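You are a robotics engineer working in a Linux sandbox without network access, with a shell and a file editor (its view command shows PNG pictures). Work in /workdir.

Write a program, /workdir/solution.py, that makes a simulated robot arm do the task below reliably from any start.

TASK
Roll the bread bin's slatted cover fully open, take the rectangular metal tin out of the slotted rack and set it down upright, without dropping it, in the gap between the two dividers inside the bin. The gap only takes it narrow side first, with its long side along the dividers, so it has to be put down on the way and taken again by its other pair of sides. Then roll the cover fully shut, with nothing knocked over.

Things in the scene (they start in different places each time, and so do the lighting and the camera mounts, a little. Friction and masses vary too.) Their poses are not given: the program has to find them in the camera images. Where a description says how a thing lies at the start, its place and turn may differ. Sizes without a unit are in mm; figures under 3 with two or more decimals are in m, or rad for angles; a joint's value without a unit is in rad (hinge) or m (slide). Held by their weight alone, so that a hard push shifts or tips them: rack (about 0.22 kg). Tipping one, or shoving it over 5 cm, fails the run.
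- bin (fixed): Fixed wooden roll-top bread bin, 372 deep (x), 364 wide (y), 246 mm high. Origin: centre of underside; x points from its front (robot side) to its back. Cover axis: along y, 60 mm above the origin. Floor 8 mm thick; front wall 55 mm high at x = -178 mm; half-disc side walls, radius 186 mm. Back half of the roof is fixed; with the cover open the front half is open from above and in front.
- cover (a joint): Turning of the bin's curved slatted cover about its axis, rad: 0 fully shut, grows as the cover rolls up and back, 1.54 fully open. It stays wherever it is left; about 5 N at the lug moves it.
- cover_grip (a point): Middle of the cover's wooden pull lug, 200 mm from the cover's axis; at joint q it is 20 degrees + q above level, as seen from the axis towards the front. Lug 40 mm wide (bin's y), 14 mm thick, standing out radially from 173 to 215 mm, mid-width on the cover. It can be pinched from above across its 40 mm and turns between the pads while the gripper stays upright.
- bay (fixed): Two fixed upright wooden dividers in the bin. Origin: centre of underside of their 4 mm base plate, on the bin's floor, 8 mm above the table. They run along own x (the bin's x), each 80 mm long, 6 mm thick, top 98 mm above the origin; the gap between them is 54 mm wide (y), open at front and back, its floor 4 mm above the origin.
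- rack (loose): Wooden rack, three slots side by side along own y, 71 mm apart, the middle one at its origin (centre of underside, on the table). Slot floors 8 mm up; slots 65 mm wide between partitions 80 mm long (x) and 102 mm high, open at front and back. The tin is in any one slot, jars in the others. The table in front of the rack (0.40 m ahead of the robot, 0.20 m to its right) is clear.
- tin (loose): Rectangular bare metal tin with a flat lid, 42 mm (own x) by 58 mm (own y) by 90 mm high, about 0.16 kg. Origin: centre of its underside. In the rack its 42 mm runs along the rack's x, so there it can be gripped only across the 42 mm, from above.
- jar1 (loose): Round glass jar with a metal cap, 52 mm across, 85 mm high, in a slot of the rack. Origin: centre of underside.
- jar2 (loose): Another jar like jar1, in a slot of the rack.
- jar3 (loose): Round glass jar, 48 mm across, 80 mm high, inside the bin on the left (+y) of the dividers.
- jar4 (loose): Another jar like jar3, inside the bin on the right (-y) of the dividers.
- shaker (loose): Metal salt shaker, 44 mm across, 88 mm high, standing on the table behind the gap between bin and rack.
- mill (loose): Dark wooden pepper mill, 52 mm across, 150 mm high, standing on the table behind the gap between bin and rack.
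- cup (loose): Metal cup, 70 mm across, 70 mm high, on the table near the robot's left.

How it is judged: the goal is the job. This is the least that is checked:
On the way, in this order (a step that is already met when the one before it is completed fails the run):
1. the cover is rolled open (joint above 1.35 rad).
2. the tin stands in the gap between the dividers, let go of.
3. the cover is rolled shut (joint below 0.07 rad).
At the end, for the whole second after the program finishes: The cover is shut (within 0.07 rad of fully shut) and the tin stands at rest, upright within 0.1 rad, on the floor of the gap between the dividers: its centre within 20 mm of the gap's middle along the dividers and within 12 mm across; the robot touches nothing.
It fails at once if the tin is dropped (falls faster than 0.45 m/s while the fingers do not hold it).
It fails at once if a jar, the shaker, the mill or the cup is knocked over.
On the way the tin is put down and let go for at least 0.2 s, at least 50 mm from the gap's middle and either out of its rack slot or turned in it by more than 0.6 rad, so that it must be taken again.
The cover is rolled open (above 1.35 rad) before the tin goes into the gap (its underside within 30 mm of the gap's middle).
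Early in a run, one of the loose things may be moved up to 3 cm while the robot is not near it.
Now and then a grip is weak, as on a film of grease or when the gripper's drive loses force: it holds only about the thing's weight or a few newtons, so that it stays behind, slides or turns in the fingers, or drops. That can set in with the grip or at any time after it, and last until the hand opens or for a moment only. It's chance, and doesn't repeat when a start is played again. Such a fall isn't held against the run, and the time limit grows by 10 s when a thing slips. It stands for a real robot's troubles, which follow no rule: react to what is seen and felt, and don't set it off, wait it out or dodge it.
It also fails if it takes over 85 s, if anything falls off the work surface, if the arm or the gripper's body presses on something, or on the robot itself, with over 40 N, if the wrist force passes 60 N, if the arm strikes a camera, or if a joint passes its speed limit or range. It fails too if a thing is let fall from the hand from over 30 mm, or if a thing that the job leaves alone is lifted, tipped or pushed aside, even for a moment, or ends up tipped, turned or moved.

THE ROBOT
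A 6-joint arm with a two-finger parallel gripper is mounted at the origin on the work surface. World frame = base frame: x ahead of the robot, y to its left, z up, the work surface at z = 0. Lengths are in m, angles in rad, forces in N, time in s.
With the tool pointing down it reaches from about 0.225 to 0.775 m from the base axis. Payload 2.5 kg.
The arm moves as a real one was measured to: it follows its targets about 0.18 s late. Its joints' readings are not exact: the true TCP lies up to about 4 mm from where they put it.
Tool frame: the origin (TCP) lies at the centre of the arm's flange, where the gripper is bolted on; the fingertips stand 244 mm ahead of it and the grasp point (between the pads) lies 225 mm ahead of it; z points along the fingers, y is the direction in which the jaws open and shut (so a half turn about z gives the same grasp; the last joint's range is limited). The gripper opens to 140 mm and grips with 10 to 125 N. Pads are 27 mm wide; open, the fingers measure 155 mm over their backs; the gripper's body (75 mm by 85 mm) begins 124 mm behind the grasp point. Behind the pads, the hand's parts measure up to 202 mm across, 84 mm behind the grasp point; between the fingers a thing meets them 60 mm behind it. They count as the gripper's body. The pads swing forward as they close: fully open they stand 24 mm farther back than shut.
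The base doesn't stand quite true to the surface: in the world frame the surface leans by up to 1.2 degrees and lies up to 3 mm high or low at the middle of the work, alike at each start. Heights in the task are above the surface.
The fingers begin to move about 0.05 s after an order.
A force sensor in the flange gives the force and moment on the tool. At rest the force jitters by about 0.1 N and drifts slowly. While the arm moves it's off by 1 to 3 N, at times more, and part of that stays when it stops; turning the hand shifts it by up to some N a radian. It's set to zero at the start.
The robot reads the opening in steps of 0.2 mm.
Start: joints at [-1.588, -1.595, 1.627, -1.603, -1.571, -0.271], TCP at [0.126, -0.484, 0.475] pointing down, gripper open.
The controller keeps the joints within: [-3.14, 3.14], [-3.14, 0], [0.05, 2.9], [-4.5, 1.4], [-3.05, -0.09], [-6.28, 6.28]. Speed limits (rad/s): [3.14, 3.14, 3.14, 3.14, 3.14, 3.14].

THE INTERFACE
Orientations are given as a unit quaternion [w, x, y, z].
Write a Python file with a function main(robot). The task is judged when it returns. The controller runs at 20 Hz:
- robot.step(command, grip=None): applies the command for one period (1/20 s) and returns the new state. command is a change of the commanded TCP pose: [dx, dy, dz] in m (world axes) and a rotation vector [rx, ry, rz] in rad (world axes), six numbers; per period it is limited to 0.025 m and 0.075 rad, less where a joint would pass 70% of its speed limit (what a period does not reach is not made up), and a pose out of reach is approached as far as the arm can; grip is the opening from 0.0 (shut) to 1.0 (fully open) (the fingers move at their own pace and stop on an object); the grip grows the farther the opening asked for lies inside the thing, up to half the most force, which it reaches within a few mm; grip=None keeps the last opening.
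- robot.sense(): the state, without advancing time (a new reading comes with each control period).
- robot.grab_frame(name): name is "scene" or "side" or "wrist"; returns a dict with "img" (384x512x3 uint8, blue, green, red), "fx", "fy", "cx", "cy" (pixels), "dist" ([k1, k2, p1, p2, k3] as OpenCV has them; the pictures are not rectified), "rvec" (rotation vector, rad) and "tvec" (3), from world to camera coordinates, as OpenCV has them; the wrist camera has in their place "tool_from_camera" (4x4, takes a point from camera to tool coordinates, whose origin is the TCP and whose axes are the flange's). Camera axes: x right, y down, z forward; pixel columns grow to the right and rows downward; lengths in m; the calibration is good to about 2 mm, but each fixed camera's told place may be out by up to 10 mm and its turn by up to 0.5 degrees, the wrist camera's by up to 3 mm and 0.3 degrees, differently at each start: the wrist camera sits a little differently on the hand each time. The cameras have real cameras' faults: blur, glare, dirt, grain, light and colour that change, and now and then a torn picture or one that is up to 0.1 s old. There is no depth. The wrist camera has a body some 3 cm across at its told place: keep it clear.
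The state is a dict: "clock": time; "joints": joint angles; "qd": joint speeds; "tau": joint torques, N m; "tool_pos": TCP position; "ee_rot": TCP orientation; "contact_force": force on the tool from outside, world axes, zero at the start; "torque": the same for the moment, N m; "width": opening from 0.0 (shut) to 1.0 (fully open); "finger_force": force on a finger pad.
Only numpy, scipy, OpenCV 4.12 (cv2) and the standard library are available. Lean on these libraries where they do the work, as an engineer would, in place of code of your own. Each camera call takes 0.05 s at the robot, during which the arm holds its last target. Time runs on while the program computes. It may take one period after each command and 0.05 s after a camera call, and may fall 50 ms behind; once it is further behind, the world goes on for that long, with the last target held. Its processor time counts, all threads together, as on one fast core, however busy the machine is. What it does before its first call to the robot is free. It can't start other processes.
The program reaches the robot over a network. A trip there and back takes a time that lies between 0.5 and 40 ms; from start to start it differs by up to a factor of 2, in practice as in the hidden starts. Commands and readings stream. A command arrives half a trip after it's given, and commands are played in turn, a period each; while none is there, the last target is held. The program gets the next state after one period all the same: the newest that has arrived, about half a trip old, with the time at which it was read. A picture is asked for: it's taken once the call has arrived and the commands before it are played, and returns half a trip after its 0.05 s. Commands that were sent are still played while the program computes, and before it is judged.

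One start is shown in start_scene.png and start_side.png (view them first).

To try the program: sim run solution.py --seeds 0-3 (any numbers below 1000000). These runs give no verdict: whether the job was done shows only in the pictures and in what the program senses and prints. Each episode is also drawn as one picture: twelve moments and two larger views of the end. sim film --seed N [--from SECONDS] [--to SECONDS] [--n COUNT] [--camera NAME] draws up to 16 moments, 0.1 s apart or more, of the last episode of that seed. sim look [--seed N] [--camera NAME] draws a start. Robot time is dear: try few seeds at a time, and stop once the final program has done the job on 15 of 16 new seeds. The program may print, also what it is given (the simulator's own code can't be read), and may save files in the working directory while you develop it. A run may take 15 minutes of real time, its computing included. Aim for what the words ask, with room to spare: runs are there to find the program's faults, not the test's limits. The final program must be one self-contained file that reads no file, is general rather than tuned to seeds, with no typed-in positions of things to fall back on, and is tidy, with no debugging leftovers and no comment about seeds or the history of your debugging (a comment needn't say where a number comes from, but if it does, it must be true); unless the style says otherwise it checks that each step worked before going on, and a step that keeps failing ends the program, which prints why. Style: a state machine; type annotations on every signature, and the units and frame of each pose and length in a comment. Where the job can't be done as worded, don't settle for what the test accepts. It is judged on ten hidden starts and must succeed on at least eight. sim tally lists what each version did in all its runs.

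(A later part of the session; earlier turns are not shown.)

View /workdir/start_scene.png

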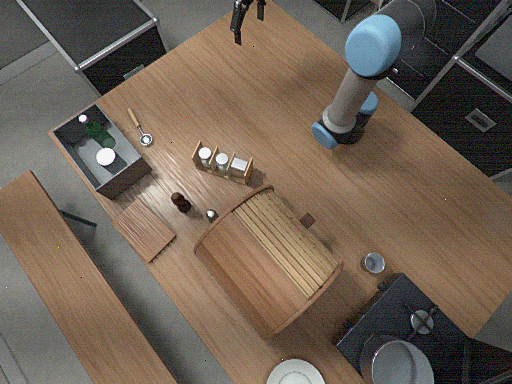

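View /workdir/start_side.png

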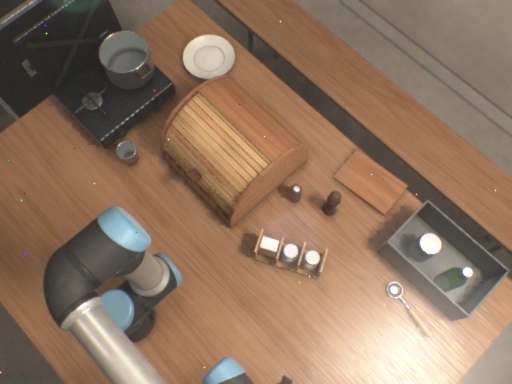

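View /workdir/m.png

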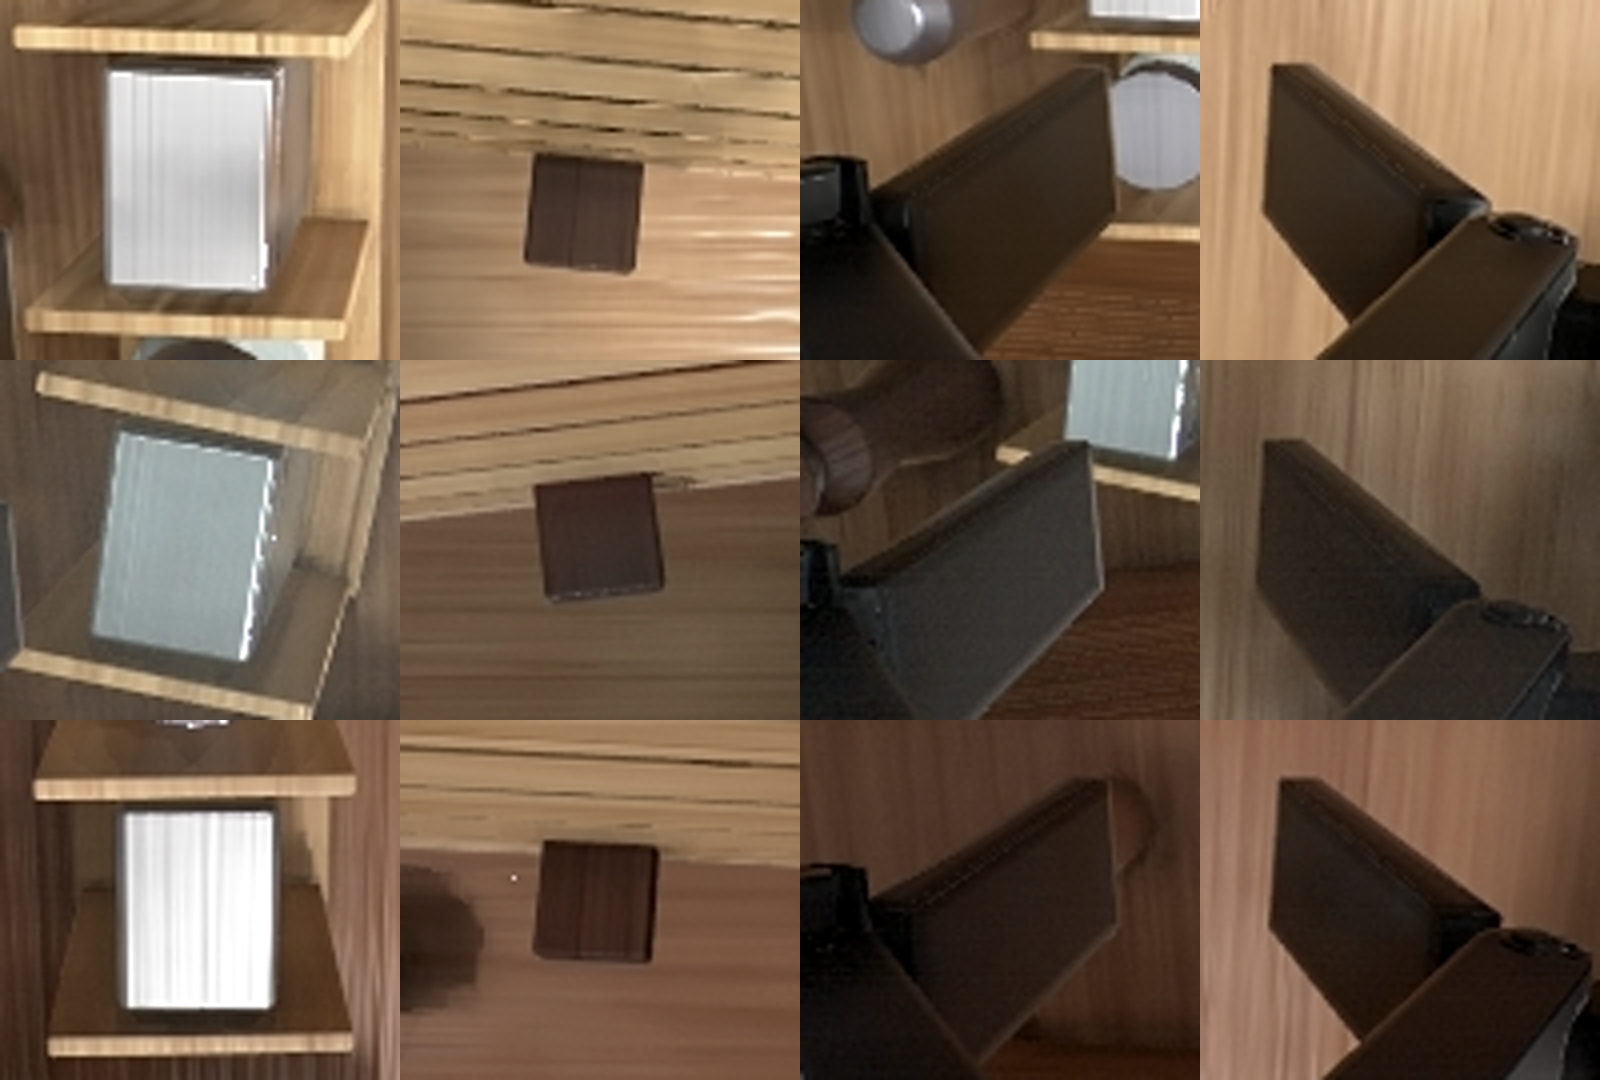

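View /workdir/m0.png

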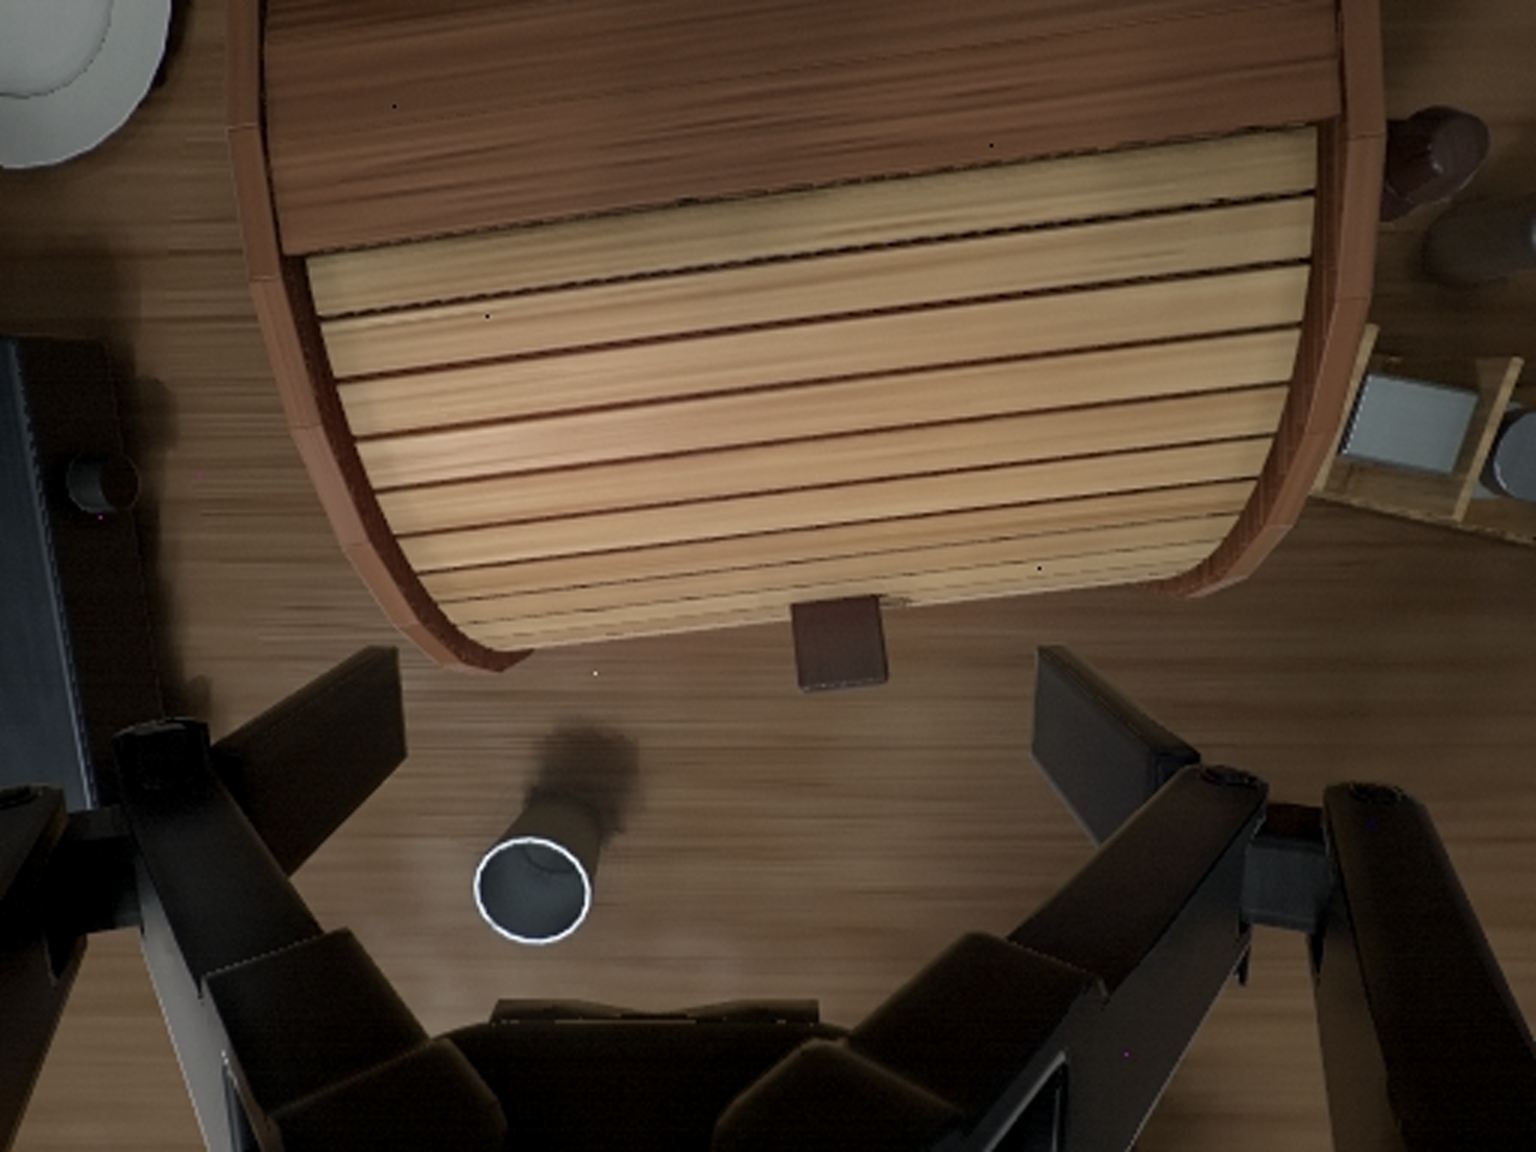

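```bash
cd /workdir; cat > vis.py <<'E'
import numpy as np, cv2, pickle, glob
from scipy.spatial.transform import Rotation as Ro
from scipy.optimize import least_squares
np.set_printoptions(precision=4,suppress=True,linewidth=200)
def T(p,r=(0,0,0)):
    M=np.eye(4);M[:3,:3]=cv2.Rodrigues(np.array(r,float))[0];M[:3,3]=p;return M
def ap(M,P): return P@M[:3,:3].T+M[:3,3]
class V:
    def __init__(s,f,st):
        s.K=np.array([[f['fx'],0,f['cx']],[0,f['fy'],f['cy']],[0,0,1]])
        s.img=cv2.undistort(f['img'],s.K,f['dist'])
        g=cv2.GaussianBlur(s.img.astype(np.float32),(0,0),.7)
        s.L=np.sqrt(g[...,1]+4); s.G=np.log(g[...,0]+12)-np.log(g[...,2]+12)
        s.mask=np.ones(s.L.shape,np.uint8)
        if 'rvec' in f: s.C=T(f['tvec'],f['rvec'])
        else:
            s.tool=T(st['tool_pos'],Ro.from_quat(st['ee_rot'],scalar_first=True).as_rotvec()); s.tc=f['tool_from_camera']
            s.C=np.linalg.inv(s.tool@s.tc)
            cv2.fillPoly(s.mask,[np.array([(0,248),(30,228),(75,225),(120,203),(146,203),(146,260),(110,295),(160,313),(335,313),(375,295),(338,260),(338,203),(365,203),(415,240),(480,248),(512,290),(512,384),(0,384)])],0)
    def px(s,P,C=None):
        q=ap(s.C if C is None else C,P)@s.K.T; return q[...,:2]/q[...,2:]
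def seg(a,b,br,n):
    a,b=np.array(a,float),np.array(b,float);t=(np.arange(n)+.5)/n
    t=.08+.84*t
    return np.stack([a+t[:,None]*(b-a),np.tile((b-a)/np.linalg.norm(b-a),(n,1)),np.tile(np.array(br,float),(n,1))],1)
def match(v,E,C,rng,usemask=True,im=None):
    p=v.px(E[:,0],C);t=v.px(E[:,0]+1e-3*E[:,1],C)-p;t/=np.linalg.norm(t,axis=1)[:,None]
    n=t[:,::-1]*[1,-1];b=v.px(E[:,0]+1e-3*E[:,2],C)-p;n*=np.sign((n*b).sum(1))[:,None]
    o=np.arange(-rng-.5,rng+.51,.25)
    pr=0
    for k in(-1,0,1):
        q=(p[:,None]+o[None,:,None]*n[:,None]+k*t[:,None]).astype(np.float32)
        pr=pr+cv2.remap(v.L if im is None else im,q[...,0],q[...,1],cv2.INTER_CUBIC)/3
    d=pr[:,4:]-pr[:,:-4];o=o[2:-2];i=d.argmax(1);g=d.max(1)
    ok=(g>.25)&(i>0)&(i<len(o)-1)&(p[:,0]>6)&(p[:,0]<505)&(p[:,1]>6)&(p[:,1]<377)
    if usemask: ok&=v.mask[np.clip(p[:,1],0,383).astype(int),np.clip(p[:,0],0,511).astype(int)]>0
    return p+o[i,None]*n,n,ok
def load(fn):
    o,log=pickle.load(open(fn,'rb'));return [V(f,s) for n,f,s in o]
def draw(v,p,sc=2,ok=None,im=None,col=(0,255,0)):
    if im is None: im=cv2.resize(v.img,None,fx=sc,fy=sc,interpolation=cv2.INTER_CUBIC)
    for i,q in enumerate(p): cv2.circle(im,tuple(int(x) for x in np.round((q+.5)*sc-.5)),1,col if ok is None or ok[i] else (0,0,255),-1)
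    return im
E
cat > t3.py <<'E'
from vis import *
def pads(h=.07,tip=.220,w=.0135):
    E=[]
    for s in(1,-1):
        E+=[seg((w,s*h,tip),(-w,s*h,tip),(0,0,1),10),seg((-w,s*h,tip),(-w,s*h,tip-.03),(-1,0,0),10),seg((w,s*h,tip),(w,s*(h+.0065),tip),(0,0,1),3),seg((w,s*(h+.0075),tip-.002),(w,s*(h+.0075),tip-.04),(1,0,0),10)]
    return np.concatenate(E)
ims=[]
for fn in sorted(glob.glob('data/p1_*')):
    vs=load(fn);E=pads()
    for v in (vs[2],vs[8],vs[10],vs[14]):
        x=np.zeros(6);C=lambda x:np.linalg.inv(v.tc@T(x[:3],x[3:]))
        for r in(7,4,2):
            m,n,ok=match(v,E,C(x),r,False)
            s=least_squares(lambda x:np.r_[((v.px(E[:,0],C(x))-m)*n).sum(1)[ok]/.5,x[:3]/.003,x[3:]/.003],x,loss='soft_l1',x_scale=1e-3);x=s.x
        print(x*1000,ok.sum(),np.median(abs(s.fun))*.5)
    ims.append(draw(v,v.px(E[:,0],C(x)),4,ok)[780:1180,250:1700])
cv2.imwrite('m.png',np.vstack(ims))
E
python3 t3.py
```

View /workdir/m.png

```text
[ 0.5795 -1.8006 -0.8012 -8.7771  3.0014  3.9345] 52 0.5411051051360654
[ 1.4634 -1.8475 -0.9231 -8.3358 -1.1092  0.0535] 62 0.8094108669904987
[ 1.4266 -1.493  -1.1104 -3.3161 -1.215  -3.0219] 57 0.40436746814847835
[ 0.8568 -0.4235 -0.6444 -2.7774  1.8797  2.8127] 50 0.43352541595254196
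[ 3.195  -2.8486  1.8649 -1.7662  0.6629  2.299 ] 46 0.4230378323578436
[ 3.2159 -4.6899  0.7165 -5.8409  0.3859  0.3264] 54 0.5210828799619578
[  3.0394  -7.1244   1.4879 -20.6233   1.0932   3.0714] 58 0.5373237951271088
[ 2.4814 -1.7958  1.2967 -1.8314  3.8524 16.6922] 48 0.24609119831735377
[-0.0471 -0.1076  0.7074 -3.5382  3.0542  8.9467] 56 0.3806663267822859
[ 0.4224  0.5919  0.9123 -1.8328  0.759   3.3621] 52 0.29089457956883585
[-0.0913  0.0484  0.6758 -1.5001  1.8151 -7.7807] 52 0.25172836240828045
[ 0.8442  0.9621  0.8981 -1.4119 -3.1505 -8.5086] 54 0.3463664696135429
```

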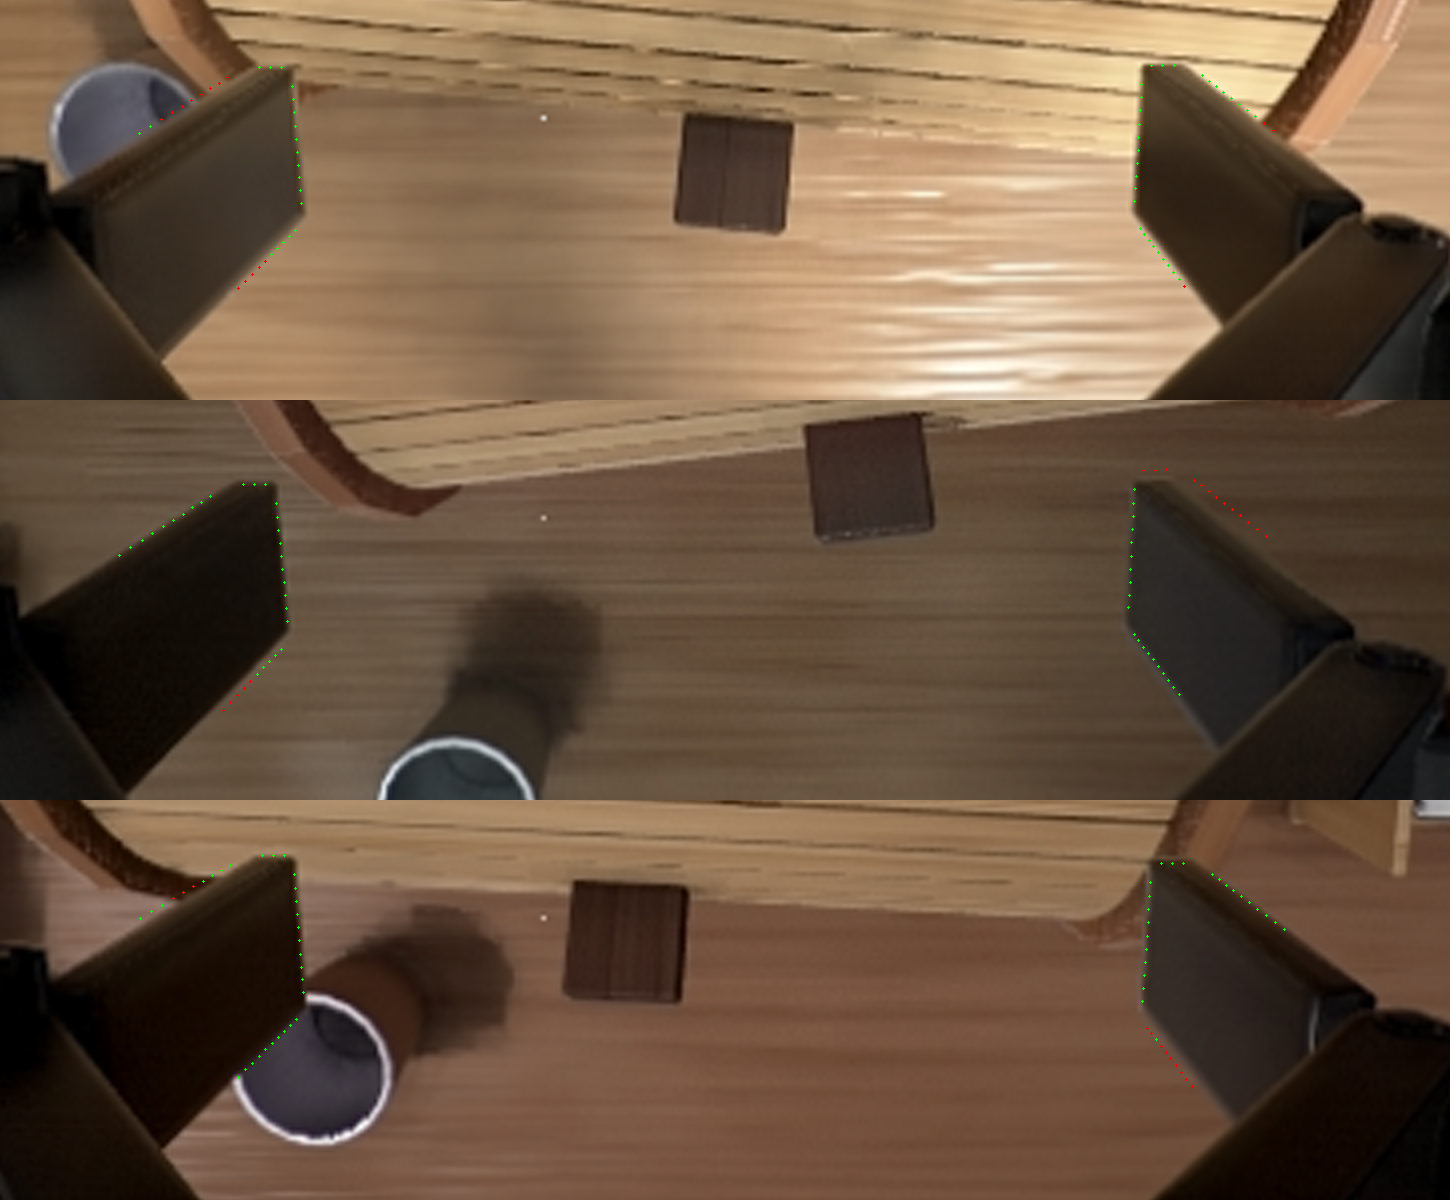

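```bash
cd /workdir; cat > t4.py <<'E'
from vis import *
def pads(g):
    w,w2,th,h=g;tip=.220
    E=[]
    for s in(1,-1):
        E+=[seg((w,s*h,tip),(-w,s*h,tip),(0,0,1),10),seg((-w,s*h,tip),(-w,s*h,tip-.03),(-1,0,0),10),seg((w2,s*h,tip),(w2,s*(h+.006),tip),(0,0,1),3),seg((w2,s*(h+th),tip-.002),(w2,s*(h+th),tip-.04),(1,0,0),10)]
    return np.concatenate(E)
def cover(q,g):
    r,hw,top=g
    E=[]
    u=lambda a:np.array([-np.cos(a),0,np.sin(a)]);tn=lambda a:np.array([np.sin(a),0,np.cos(a)]);Y=np.array([0,1,0.]);Z=np.array([0,0,.06])
    E.append(seg(Z+r*u(top+q)+hw*Y,Z+r*u(top+q)-hw*Y,-tn(top+q),20))
    for s in(1,-1):
        for a in np.linspace(.5,1.5,14): E.append(np.array([[Z+r*u(a+q)+s*hw*Y,tn(a+q),-s*Y]]))
    a=q+np.radians(20);c=Z+.007*tn(a)
    for s in(1,-1): E.append(seg(c+.18*u(a)+s*.02*Y,c+.215*u(a)+s*.02*Y,s*Y,8))
    E.append(seg(c+r*u(a)+.02*Y,c+r*u(a)-.02*Y,-u(a),8))
    return np.concatenate(E)
if __name__=='__main__':
  S=[load(fn) for fn in sorted(glob.glob('data/p1_*'))]
  # x: per seed cam6, bin6, q ; shared pad4, cover3
  x=np.zeros((3,13));x[:,6:9]=[(.66,.165,0),(.684,.115,0),(.664,.18,0)];x[:,11]=[-.1,.13,-.06];x[:,12]=[0.02,.08,.04]
  g0=np.array([.0131,.0131,.007,.07,.173,.166,1.6]);x=np.r_[x.ravel(),g0]
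  from scipy.optimize import minimize
  # coarse
  for k in range(3):
    v=S[k][14];best=[]
    L=cv2.GaussianBlur(v.L,(0,0),2)
    for yaw in np.arange(-.25,.25,.02):
      for q in(0,.05,.1):
        E=cover(q,g0[4:]);B=T((0,0,0),(0,0,yaw));G=np.stack(np.meshgrid(np.arange(.6,.74,.004),np.arange(.08,.22,.004),[0]),-1).reshape(-1,1,3)
        f=lambda s:cv2.remap(L,v.px(ap(B,E[:,0]+s*E[:,2])+G).astype(np.float32),None,1)
        sc=np.tanh(f(.005)-f(-.005)).mean(1);i=sc.argmax();best.append((sc[i],*G[i,0],yaw,q))
    b=max(best);print(b);x[k*13+6:k*13+9]=b[1:4];x[k*13+11]=b[4];x[k*13+12]=b[5]
  def items(x):
    for k in range(3):
        p=x[k*13:k*13+13];tc=S[k][2].tc@T(p[:3],p[3:6]);E=pads(x[39:43])
        for i in(2,4,8,10,12,14): yield S[k][i],E,np.linalg.inv(tc),False
        E=cover(p[12],x[43:]);B=T(p[6:9],(p[9],p[10],0))@T((0,0,0),(0,0,p[11]))
        for i in(8,10,12,14):
            e=E if i>10 else E[20:-8]
            yield S[k][i],e,np.linalg.inv(S[k][i].tool@tc)@B,True
  for r in(7,5,3,2,2):
    M=[match(v,E,C,r,u) for v,E,C,u in items(x)]
    def res(x):
        p=x[:39].reshape(3,13)
        return np.concatenate([((v.px(E[:,0],C)-m)*n).sum(1)[ok]/.5 for (v,E,C,u),(m,n,ok) in zip(items(x),M)]+[p[:,:3].ravel()/.002,p[:,3:6].ravel()/.002,(x[39:]-g0)/[.002,.002,.002,.0005,.01,.01,.1]])
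    s=least_squares(res,x,loss='cauchy',x_scale=1e-3,max_nfev=15);x=s.x;print(np.median(abs(s.fun))*.5)
  print(x[:39].reshape(3,13),x[39:])
  ims=[draw(v,v.px(E[:,0],C),2,m[2]) for (v,E,C,u),m in zip(items(x),M) if u]
  cv2.imwrite('m.png',np.vstack([np.hstack(ims[4:6]),np.hstack(ims[6:8])]))
E
time python3 t4.py
```

View /workdir/m.png

```text
(np.float32(0.8650232), np.float64(0.64), np.float64(0.14000000000000007), np.float64(0.0), np.float64(-0.09000000000000008), 0)
(np.float32(0.96509635), np.float64(0.676), np.float64(0.12800000000000006), np.float64(0.0), np.float64(0.10999999999999982), 0)
(np.float32(0.9824867), np.float64(0.652), np.float64(0.1840000000000001), np.float64(0.0), np.float64(-0.0500000000000001), 0)
0.26889101635901125
0.2549779115028282
0.2404292879922446
0.248961695540519
0.2452473272281737
[[ 0.001   0.0008 -0.0008  0.0023  0.0008  0.0044  0.6405  0.1367  0.0064 -0.008   0.0124 -0.085   0.0817]
 [ 0.0035 -0.0019  0.0015  0.0006 -0.0012  0.0052  0.6724  0.1231  0.0077 -0.023   0.0496  0.1133  0.0539]
 [ 0.0008  0.0017  0.0011 -0.0003 -0.0014  0.0006  0.6196  0.1827  0.0134  0.0098  0.5164 -0.0478 -0.4118]] [0.0126 0.0131 0.0062 0.07   0.1691 0.1647 1.4994]

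real	0m8.994s
user	0m22.492s
sys	0m0.362s
```

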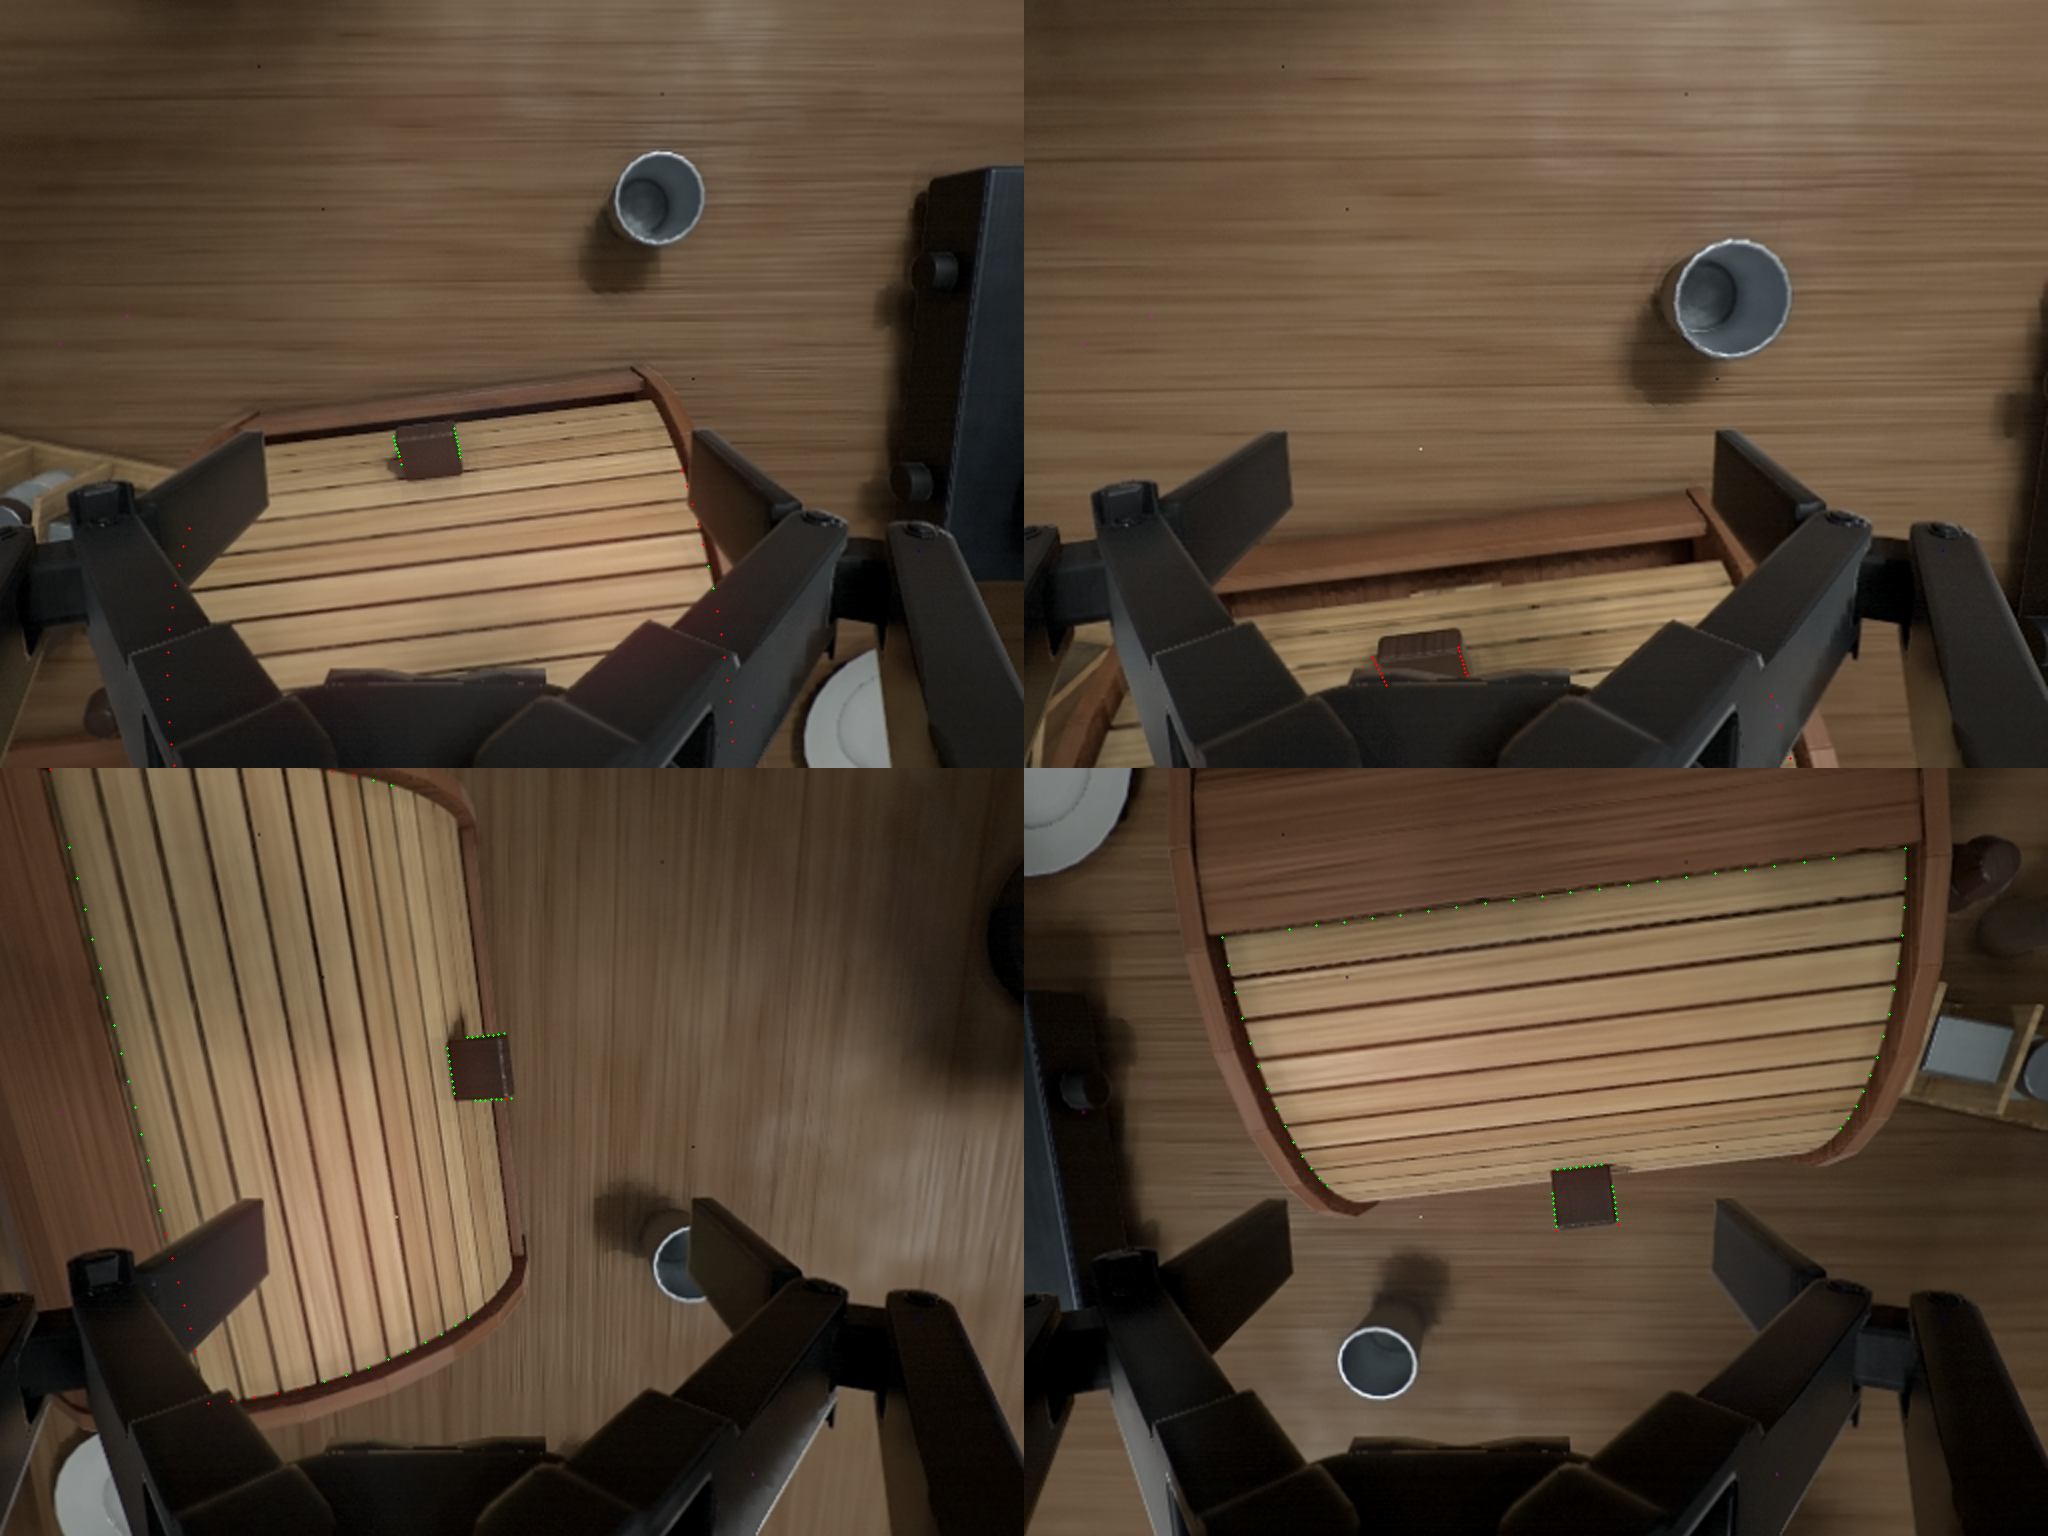

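```bash
cd /workdir; cat > core.py <<'E'
"""Put the tin from the rack into the roll-top bread bin.

Units are m, rad, N and s throughout.  Three kinds of pose are used:
  Place      [x, y, z, yaw]: a thing's origin and its turn about z, world frame.
  HandPose   [x, y, z, yaw, lean]: the grasp point, world frame; yaw is the heading of the
             tool's x axis; lean tips the fingers from straight down towards that axis.
  Transform  4x4 matrix; a_from_b takes a point from frame b to frame a.
"""
from __future__ import annotations

from dataclasses import dataclass
from enum import Enum, auto
from typing import Any, Callable, Iterator, Sequence

import cv2
import numpy as np
from scipy.ndimage import uniform_filter1d
from scipy.optimize import least_squares
from scipy.spatial.transform import Rotation

Array = np.ndarray
Place = np.ndarray
HandPose = np.ndarray
Transform = np.ndarray
# (n, 3, 3), in the frame of the thing: for each sample of an outline its point (m), the
# outline's direction there, and the direction towards the brighter side.
Outline = np.ndarray

X, Y, Z = np.eye(3)
QUARTER = np.pi / 2

# Robot (m, along the tool's z unless said otherwise).
PERIOD = 0.05  # s
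GRASP_REACH = 0.225  # flange to grasp point
TIP_REACH = 0.019  # grasp point to fingertips
JAW_SPAN = 0.140  # full opening, tool y
# What the open gripper hides in the wrist picture (pixels).
GRIPPER_SHADOW = np.array([
    (0, 248), (30, 228), (75, 225), (120, 203), (146, 203), (146, 260), (110, 295), (160, 313),
    (335, 313), (375, 295), (338, 260), (338, 203), (365, 203), (415, 240), (480, 248),
    (512, 290), (512, 384), (0, 384)])

# Bin (m and rad, bin frame; angles are elevations seen from the cover's axis towards the front).
AXIS_HEIGHT = 0.060
COVER_RADIUS = 0.172
COVER_HALF_WIDTH = 0.1665
COVER_SPAN = 1.53
COVER_OPEN = 1.54
LUG_ANGLE = np.radians(20)
LUG_WIDTH = 0.040
LUG_TIP = 0.215
PINCH_RADIUS = 0.205


class StepFailed(Exception):
    """A step did not do what it should; the message says why."""


# ------------------------------------------------------------------------------- geometry

def transform(shift: Sequence[float], rotvec: Sequence[float] = (0, 0, 0)) -> Transform:
    """Transform that turns by rotvec (rad) and then shifts (m)."""
    matrix = np.eye(4)
    matrix[:3, :3] = cv2.Rodrigues(np.array(rotvec, float))[0]
    matrix[:3, 3] = shift
    return matrix


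def apply(a_from_b: Transform, points: Array) -> Array:
    """Points (m, frame b) in frame a."""
    return points @ a_from_b[:3, :3].T + a_from_b[:3, 3]


def frame_of(place: Place) -> Transform:
    """world_from_thing for a thing that stands at place."""
    return transform(place[:3], place[3] * Z)


def offset(place: Place, x: float = 0, y: float = 0, z: float = 0, yaw: float = 0) -> Place:
    """The place that lies at x, y, z (m) and yaw (rad) in the frame of the given one."""
    return np.r_[apply(frame_of(place), np.array([x, y, z])), place[3] + yaw]


def hand_at(place: Place, lean: float = 0) -> HandPose:
    """Hand pose with the grasp point at place and the tool's x along the place's x."""
    return np.r_[place, lean]


def flange_of(pose: HandPose) -> Transform:
    """world_from_tool for a hand pose."""
    turn = Rotation.from_euler("ZXY", [pose[3], np.pi, pose[4]])
    return transform(pose[:3], turn.as_rotvec()) @ transform(-GRASP_REACH * Z)


def radial(angle: float) -> Array:
    """Unit vector (bin frame) from the cover's axis at an elevation (rad)."""
    return np.array([-np.cos(angle), 0, np.sin(angle)])


# ------------------------------------------------------------------------------- outlines

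def line(start: Array, end: Array, bright: Array, count: int) -> Outline:
    """Samples of a straight edge (m, frame of the thing), leaving out its corners."""
    samples = np.empty((count, 3, 3))
    samples[:, 0] = start + np.linspace(0.12, 0.88, count)[:, None] * (end - start)
    samples[:, 1] = (end - start) / np.linalg.norm(end - start)
    samples[:, 2] = bright
    return samples


def rectangle(centre: Array, size: Sequence[float], counts: Sequence[int]) -> Outline:
    """A bright level rectangle (m, frame of the thing), with counts samples along x and y."""
    a, b = size[0] / 2 * X, size[1] / 2 * Y
    return np.concatenate(
        [line(centre + s * b - a, centre + s * b + a, -s * Y, counts[0]) for s in (1, -1)]
        + [line(centre + s * a - b, centre + s * a + b, -s * X, counts[1]) for s in (1, -1)])


def pads_outline() -> Outline:
    """The dark pads of the fully open gripper (m, tool frame)."""
    edges = []
    for side in (Y, -Y):
        tip = 0.220 * Z + JAW_SPAN / 2 * side
        near, far, back = tip + 0.0131 * X, tip - 0.0126 * X, 0.0062 * side
        edges += [line(near, far, Z, 10), line(far, far - 0.03 * Z, -X, 10),
                  line(near, near + back, Z, 3), line(near + back, near + back - 0.04 * Z, X, 10)]
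    return np.concatenate(edges)


def lug_outline(joint: float) -> Outline:
    """The dark lug with the cover at joint (rad), seen from above (m, bin frame)."""
    out, ahead = radial(LUG_ANGLE + joint), radial(LUG_ANGLE + joint + QUARTER)
    face = AXIS_HEIGHT * Z + 0.007 * ahead
    root, tip, half = face + COVER_RADIUS * out, face + LUG_TIP * out, LUG_WIDTH / 2 * Y
    return np.concatenate([line(root + half, tip + half, Y, 8), line(root - half, tip - half, -Y, 8),
                           line(root - half, root + half, -out, 8), line(tip - half, tip + half, out, 8)])


def cover_outline(joint: float) -> Outline:
    """The pale cover and its lug, nearly shut at joint (rad), seen from above (m, bin frame)."""
    axis, half = AXIS_HEIGHT * Z, COVER_HALF_WIDTH * Y
    top = axis + COVER_RADIUS * radial(COVER_SPAN + joint)
    sides = [[axis + COVER_RADIUS * radial(angle) + s * half, radial(angle + QUARTER), -s * Y]
             for s in (1, -1) for angle in np.linspace(0.5, 1.45, 14)]
    return np.concatenate([line(top - half, top + half, -X, 16), sides, lug_outline(joint)])


# ------------------------------------------------------------------------------- vision

class View:
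    """An undistorted picture with the pose of its camera."""

    def __init__(self, frame: dict[str, Any], camera_from_world: Transform) -> None:
        self.matrix = np.array([[frame["fx"], 0, frame["cx"]], [0, frame["fy"], frame["cy"]], [0, 0, 1]])
        self.camera_from_world = camera_from_world
        image = cv2.undistort(frame["img"], self.matrix, frame["dist"]).astype(np.float32)
        blue, green, red = cv2.split(cv2.GaussianBlur(image, (0, 0), 0.7) + 8)
        # Scaled so that a step of 1 is a clear edge.  Bare metal stands out from wood in blue.
        self.channels = {"light": np.sqrt(green), "blue": np.sqrt(blue), "grey": 5 * np.log(blue / red)}

    def hide(self, polygon: Array) -> None:
        """Leave a part of the picture (pixels) out of all measurements."""
        hidden = cv2.fillPoly(np.zeros(self.channels["light"].shape, np.uint8), [polygon], 1) > 0
        for channel in self.channels.values():
            channel[hidden] = np.nan

    def project(self, points: Array) -> Array:
        """Pixels of points (m, world frame)."""
        rays = apply(self.camera_from_world, points) @ self.matrix.T
        return rays[..., :2] / rays[..., 2:]

    def sample(self, channel: str, pixels: Array) -> Array:
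        """Values at an (n, m, 2) array of pixels; NaN where nothing is seen."""
        return cv2.remap(self.channels[channel], pixels.astype(np.float32), None, cv2.INTER_LINEAR,
                         borderValue=np.nan)

    def contrast(self, channel: str, outline: Outline, spread: float, shifts: Array) -> Array:
        """How well (-1 to 1) an outline (world frame) shows after each of the shifts (m, world).

        The picture is compared spread (m) to either side of the outline.
        """
        moved = (shifts @ (self.matrix @ self.camera_from_world[:3, :3]).T).astype(np.float32)
        sides = []
        for sign in (1, -1):
            points = apply(self.camera_from_world, outline[:, 0] + sign * spread * outline[:, 2])
            u, v, depth = (np.add.outer(a, b) for a, b in
                           zip(moved.T, (self.matrix @ points.T).astype(np.float32)))
            sides.append(self.sample(channel, cv2.merge([u / depth, v / depth])))
        step = np.tanh(sides[0] - sides[1])
        return cv2.patchNaNs(step, 0).mean(axis=1)

    def match(self, channel: str, outline: Outline, reach: float) -> tuple[Array, Array, Array]:
        """The strongest edge within reach (pixels) across each sample of an outline (world frame).

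        Returns its pixel, its normal, and whether there was one.
        """
        pixels = self.project(outline[:, 0])
        along, bright = (self.project(outline[:, 0] + 1e-3 * outline[:, k]) - pixels for k in (1, 2))
        along /= np.linalg.norm(along, axis=1, keepdims=True)
        normal = along[:, ::-1] * (1, -1)
        normal *= np.sign(np.sum(normal * bright, axis=1, keepdims=True))
        steps = np.arange(-reach - 1, reach + 1.1, 0.25)
        across = pixels[:, None] + steps[:, None] * normal[:, None]
        profile = np.mean([self.sample(channel, across + k * along[:, None]) for k in (-1, 0, 1)], axis=0)
        rise = np.nan_to_num(profile[:, 8:] - profile[:, :-8])
        best = rise.argmax(axis=1)
        found = (rise.max(axis=1) > 0.4) & (best > 0) & (best < rise.shape[1] - 1)
        return pixels + steps[4:-4][best, None] * normal, normal, found & np.isfinite(profile).all(axis=1)


def moved(a_from_b: Transform, outline: Outline) -> Outline:
    """An outline (frame b) in frame a."""
    result = outline @ a_from_b[:3, :3].T
    result[:, 0] += a_from_b[:3, 3]
    return result


def search(views: Sequence[View], channel: str, outline: Outline, centre: Place,
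           span: Sequence[float], step: float, yaw_step: float) -> tuple[Place, float]:
    """The place at which an outline shows best, and its contrast there.

    The grid reaches span (m, m, rad; along the centre's own x, y and yaw) to either side
    of centre, in steps of step (m) and yaw_step (rad).
    """
    xs, ys, yaws = (size * np.arange(-round(half / size), round(half / size) + 1)
                    for half, size in zip(span, (step, step, yaw_step)))
    shifts = np.stack(np.meshgrid(xs, ys, [0]), axis=-1).reshape(-1, 3) @ frame_of(centre)[:3, :3].T
    scores = np.array([
        np.mean([view.contrast(channel, moved(frame_of(offset(centre, yaw=yaw)), outline), step, shifts)
                 for view in views], axis=0) for yaw in yaws])
    turn, shift = np.unravel_index(scores.argmax(), scores.shape)
    return centre + np.r_[shifts[shift], yaws[turn]], float(scores.max())


def fit(views: Sequence[View], channel: str, model: Callable[[Array], Outline], guess: Array,
        doubt: Sequence[float], reaches: Sequence[float] = (4, 2.5, 1.5)) -> tuple[Array, float]:
    """Parameters that lay model's outline (world frame) on the edges in the views.

    doubt is the standard deviation of each parameter about guess.  Also returns the share
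    of the outline that lies within a pixel of an edge, in the view that shows it best.
    """
    doubt = np.array(doubt)
    change = np.zeros(len(guess))  # in units of doubt
    for reach in reaches:
        outline = model(guess + change * doubt)
        matches = [view.match(channel, outline, reach) for view in views]

        def misses(trial: Array) -> list[Array]:
            points = model(guess + trial * doubt)[:, 0]
            return [np.sum((view.project(points) - pixels) * normal, axis=1)[found]
                    for view, (pixels, normal, found) in zip(views, matches)]

        change = least_squares(lambda trial: np.concatenate([*misses(trial), trial / 2]), change,
                               loss="soft_l1", f_scale=0.5, max_nfev=6).x
    share = max(np.sum(np.abs(miss) < 1) for miss in misses(change)) / len(outline)
    return guess + change * doubt, float(share)


# ------------------------------------------------------------------------------- robot

class Arm:
    """Moves the hand along smooth paths and takes the pictures."""

    def __init__(self, robot: Any) -> None:
        self.robot = robot
        self.state = robot.sense()
        self.target = np.r_[np.zeros(3), -QUARTER, 0]
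        self.target = self.pose()  # the commanded hand pose
        self.sent = self.flange()  # the commanded world_from_tool
        self.mount_error = np.eye(4)  # told wrist camera frame from the true one

    def flange(self) -> Transform:
        """The measured world_from_tool."""
        turn = Rotation.from_quat(self.state["ee_rot"], scalar_first=True)
        return transform(self.state["tool_pos"], turn.as_rotvec())

    def pose(self) -> HandPose:
        """The measured hand pose."""
        flange = self.flange()
        yaw = np.arctan2(flange[0, 1], -flange[1, 1])
        yaw += 2 * np.pi * np.round((self.target[3] - yaw) / (2 * np.pi))
        return np.r_[apply(flange, GRASP_REACH * Z), yaw, np.arcsin(flange[2, 0])]

    def force(self) -> Array:
        """Force on the tool (N, world frame)."""
        return np.array(self.state["contact_force"])

    def opening(self) -> float:
        """Distance between the pads (m)."""
        return self.state["width"] * JAW_SPAN

    def step(self, pose: HandPose, opening: float | None = None) -> None:
        """Command a hand pose, and an opening (m) if given, for one period."""
        flange = flange_of(pose)
        turn = cv2.Rodrigues(flange[:3, :3] @ self.sent[:3, :3].T)[0].ravel()
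        grip = None if opening is None else opening / JAW_SPAN
        self.state = self.robot.step(np.r_[flange[:3, 3] - self.sent[:3, 3], turn], grip)
        self.target, self.sent = pose.copy(), flange

    def path(self, poses: Sequence[HandPose], speed: float) -> Array:
        """One hand pose a period through poses, with rounded corners, at up to speed (m/s)."""
        corners = np.array([self.target, *poses])
        legs = np.diff(corners, axis=0)
        travel = np.linalg.norm(legs[:, :3], axis=1) + GRASP_REACH * np.abs(legs[:, 4])
        turn = np.linalg.norm(legs[:, 3:], axis=1)
        times = np.r_[0, np.cumsum(np.maximum(travel / speed, turn / 1.3) + 1e-6)]
        window = 5 if speed > 0.1 else 1
        ticks = PERIOD * np.arange(1 - window // 2, np.ceil(times[-1] / PERIOD) + window // 2 + 1)
        straight = np.stack([np.interp(ticks, times, column) for column in corners.T], axis=1)
        return uniform_filter1d(straight, window, axis=0, mode="nearest")

    def move(self, *poses: HandPose, speed: float = 0.38, opening: float | None = None) -> None:
        for pose in self.path(poses, speed):
            self.step(pose, opening)
        self.settle()

    def settle(self) -> None:
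        """Wait until the arm has caught up with its target."""
        for _ in range(16):
            self.step(self.target)
            if np.abs(self.state["qd"]).max() < 0.012:
                return

    def set_jaws(self, opening: float) -> None:
        """Move the fingers to an opening (m), and wait until they stop."""
        for count in range(25):
            before = self.opening()
            self.step(self.target, opening)
            if count >= 3 and abs(self.opening() - before) < 0.0003:
                return

    def fixed_view(self, name: str) -> View:
        """A picture from a fixed camera."""
        frame = self.robot.grab_frame(name)
        return View(frame, transform(frame["tvec"], frame["rvec"]))

    def wrist_view(self) -> View:
        """A picture from the wrist camera; the arm must be at rest."""
        frame = self.robot.grab_frame("wrist")
        self.state = self.robot.sense()
        view = View(frame, np.linalg.inv(self.flange() @ frame["tool_from_camera"] @ self.mount_error))
        if self.opening() > 0.95 * JAW_SPAN:
            view.hide(GRIPPER_SHADOW)
        return view

    def calibrate_wrist(self) -> float:
        """Correct the wrist camera's told mount by where it sees the open pads."""
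        frames = [self.robot.grab_frame("wrist") for _ in range(2)]
        views = [View(frame, np.eye(4)) for frame in frames]
        pads = moved(np.linalg.inv(frames[0]["tool_from_camera"]), pads_outline())
        start, _ = search(views, "light", pads, np.zeros(4), (0.006, 0.006, 0), 0.001, 1)
        error, share = fit(views, "light", lambda p: moved(transform(p[:3], p[3:]), pads),
                           np.r_[start[:3], 0, 0, 0], [0.002] * 3 + [0.002] * 3)
        self.mount_error = np.linalg.inv(transform(error[:3], error[3:]))
        print('mount', error*1000, share)
        return share
E
cat > rec.py <<'E'

# ---- development recorder
import pickle as _pk
class _Rec:
    def __init__(s,r): s.r=r; s.frames=[]; s.log=[]; s.tag=None
    def step(s,c,g=None):
        st=s.r.step(c,g); s.log.append((np.array(c),g,st)); return st
    def sense(s): return s.r.sense()
    def grab_frame(s,n):
        f=s.r.grab_frame(n); s.frames.append((n,f,s.r.sense()))
        if n=='scene' and s.tag is None: s.tag=int(abs(f['tvec'][0])*1e6)
        return f
_main=main
def main(robot):
    np.set_printoptions(precision=4,suppress=True,linewidth=200)
    r=_Rec(robot)
    try: _main(r)
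    finally:
        import os
        fn='data/r%03d_%s.pkl'%(len(os.listdir('data')),r.tag)
        _pk.dump((r.frames,r.log),open(fn,'wb')); print(fn)
E
cat > t5.py <<'E'
from core import *
import pickle,glob,time
np.set_printoptions(precision=4,suppress=True,linewidth=200)
cv2.setNumThreads(1)
class Fake:
    def __init__(s,fr): s.fr=fr
    def sense(s): return s.fr[2]
    def grab_frame(s,n): return s.fr[1]
for fn in sorted(glob.glob('data/p1_*')):
    o,log=pickle.load(open(fn,'rb'))
    rb=Fake(o[2]);a=Arm(rb)
    for i in(8,14,10,2): rb.fr=o[i];a.calibrate_wrist()
    vs=[]
    for i in(0,1): rb.fr=o[i];vs.append(a.fixed_view(''))
    t=time.process_time()
    p,sc=search(vs,'light',cover_outline(.04),np.array([.65,.12,0,0]),(.16,.2,.4),.008,.05);print(p,sc,time.process_time()-t)
    rb.fr=o[14];v=a.wrist_view()
    p,sc=search([v],'light',cover_outline(.04),p,(.03,.03,.08),.003,.02);print(p,sc,time.process_time()-t)
    rb.fr=o[12];v2=a.wrist_view()
    for vv in([v],[v,v2]):
      print(fit(vv,'light',lambda p:moved(frame_of(p),cover_outline(p[4])),np.r_[p,.04],[.01,.01,.006,.03,.05],(6,3,1.5)),time.process_time()-t)
E
OPENBLAS_NUM_THREADS=1 python3 t5.py
```

```text
mount [-1.4391  0.0145  1.049   1.1175  0.7834 -4.5899] 0.9545454545454546
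mount [-0.9924 -0.4996  0.5711  0.2858 -1.285  -4.6347] 0.8181818181818182
mount [-1.1423 -0.108   0.8395 -0.4867  0.2693 -0.5082] 0.9393939393939394
mount [-1.4045 -1.1605  1.0067 -3.9017  0.2446 -5.7487] 0.9090909090909091
[ 0.634  0.136  0.    -0.1  ] 0.9205659031867981 0.0952425389999999
[ 0.6462  0.1378  0.     -0.1   ] 0.8560916781425476 0.108149614
(array([ 0.6455,  0.1374,  0.0014, -0.0944,  0.0388]), 0.6842105263157895) 0.16232674699999994
(array([ 0.6411,  0.138 , -0.0007, -0.0886,  0.0668]), 0.6973684210526315) 0.2140331259999999
mount [-3.4493  2.9219 -1.2307  1.9254  0.8639 -3.0249] 0.8484848484848485
mount [-3.2066  2.409  -1.317   1.1388  0.5404  0.2183] 0.8484848484848485
mount [-3.0582  2.4078 -1.1559  0.7743 -0.9491 -4.0229] 0.9848484848484849
mount [-3.4807  1.0971 -2.3399 -0.8581  0.5388  1.2535] 0.8181818181818182
[0.674 0.12  0.    0.1  ] 0.8897804617881775 0.08783486200000001
[0.6794 0.1266 0.     0.12  ] 0.9362270832061768 0.10019502599999996
(array([0.6785, 0.1268, 0.0017, 0.1232, 0.0527]), 0.8026315789473685) 0.14547116800000004
(array([0.6808, 0.1278, 0.0052, 0.1258, 0.036 ]), 0.7894736842105263) 0.187272447
mount [-0.7727 -1.9408 -1.3833  0.6323  0.8176  2.4357] 0.8636363636363636
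mount [ 0.2063 -1.8174 -1.1048 -0.2627 -0.9336  1.7971] 0.9393939393939394
mount [-0.4196 -1.6337 -1.0086  0.2976  0.1146  3.0936] 0.8636363636363636
mount [-0.5889 -1.6039 -1.1325 -0.1988 -0.3442 -4.4311] 0.7575757575757576
[ 0.65   0.184  0.    -0.05 ] 0.9461013674736023 0.07977958200000002
[ 0.656   0.1837  0.     -0.05  ] 0.923141598701477 0.09003033399999993
(array([ 0.6528,  0.1828, -0.001 , -0.0483,  0.0574]), 0.8552631578947368) 0.1319746529999999
(array([ 0.6549,  0.1832,  0.0003, -0.0484,  0.0449]), 0.7631578947368421) 0.175772963
```

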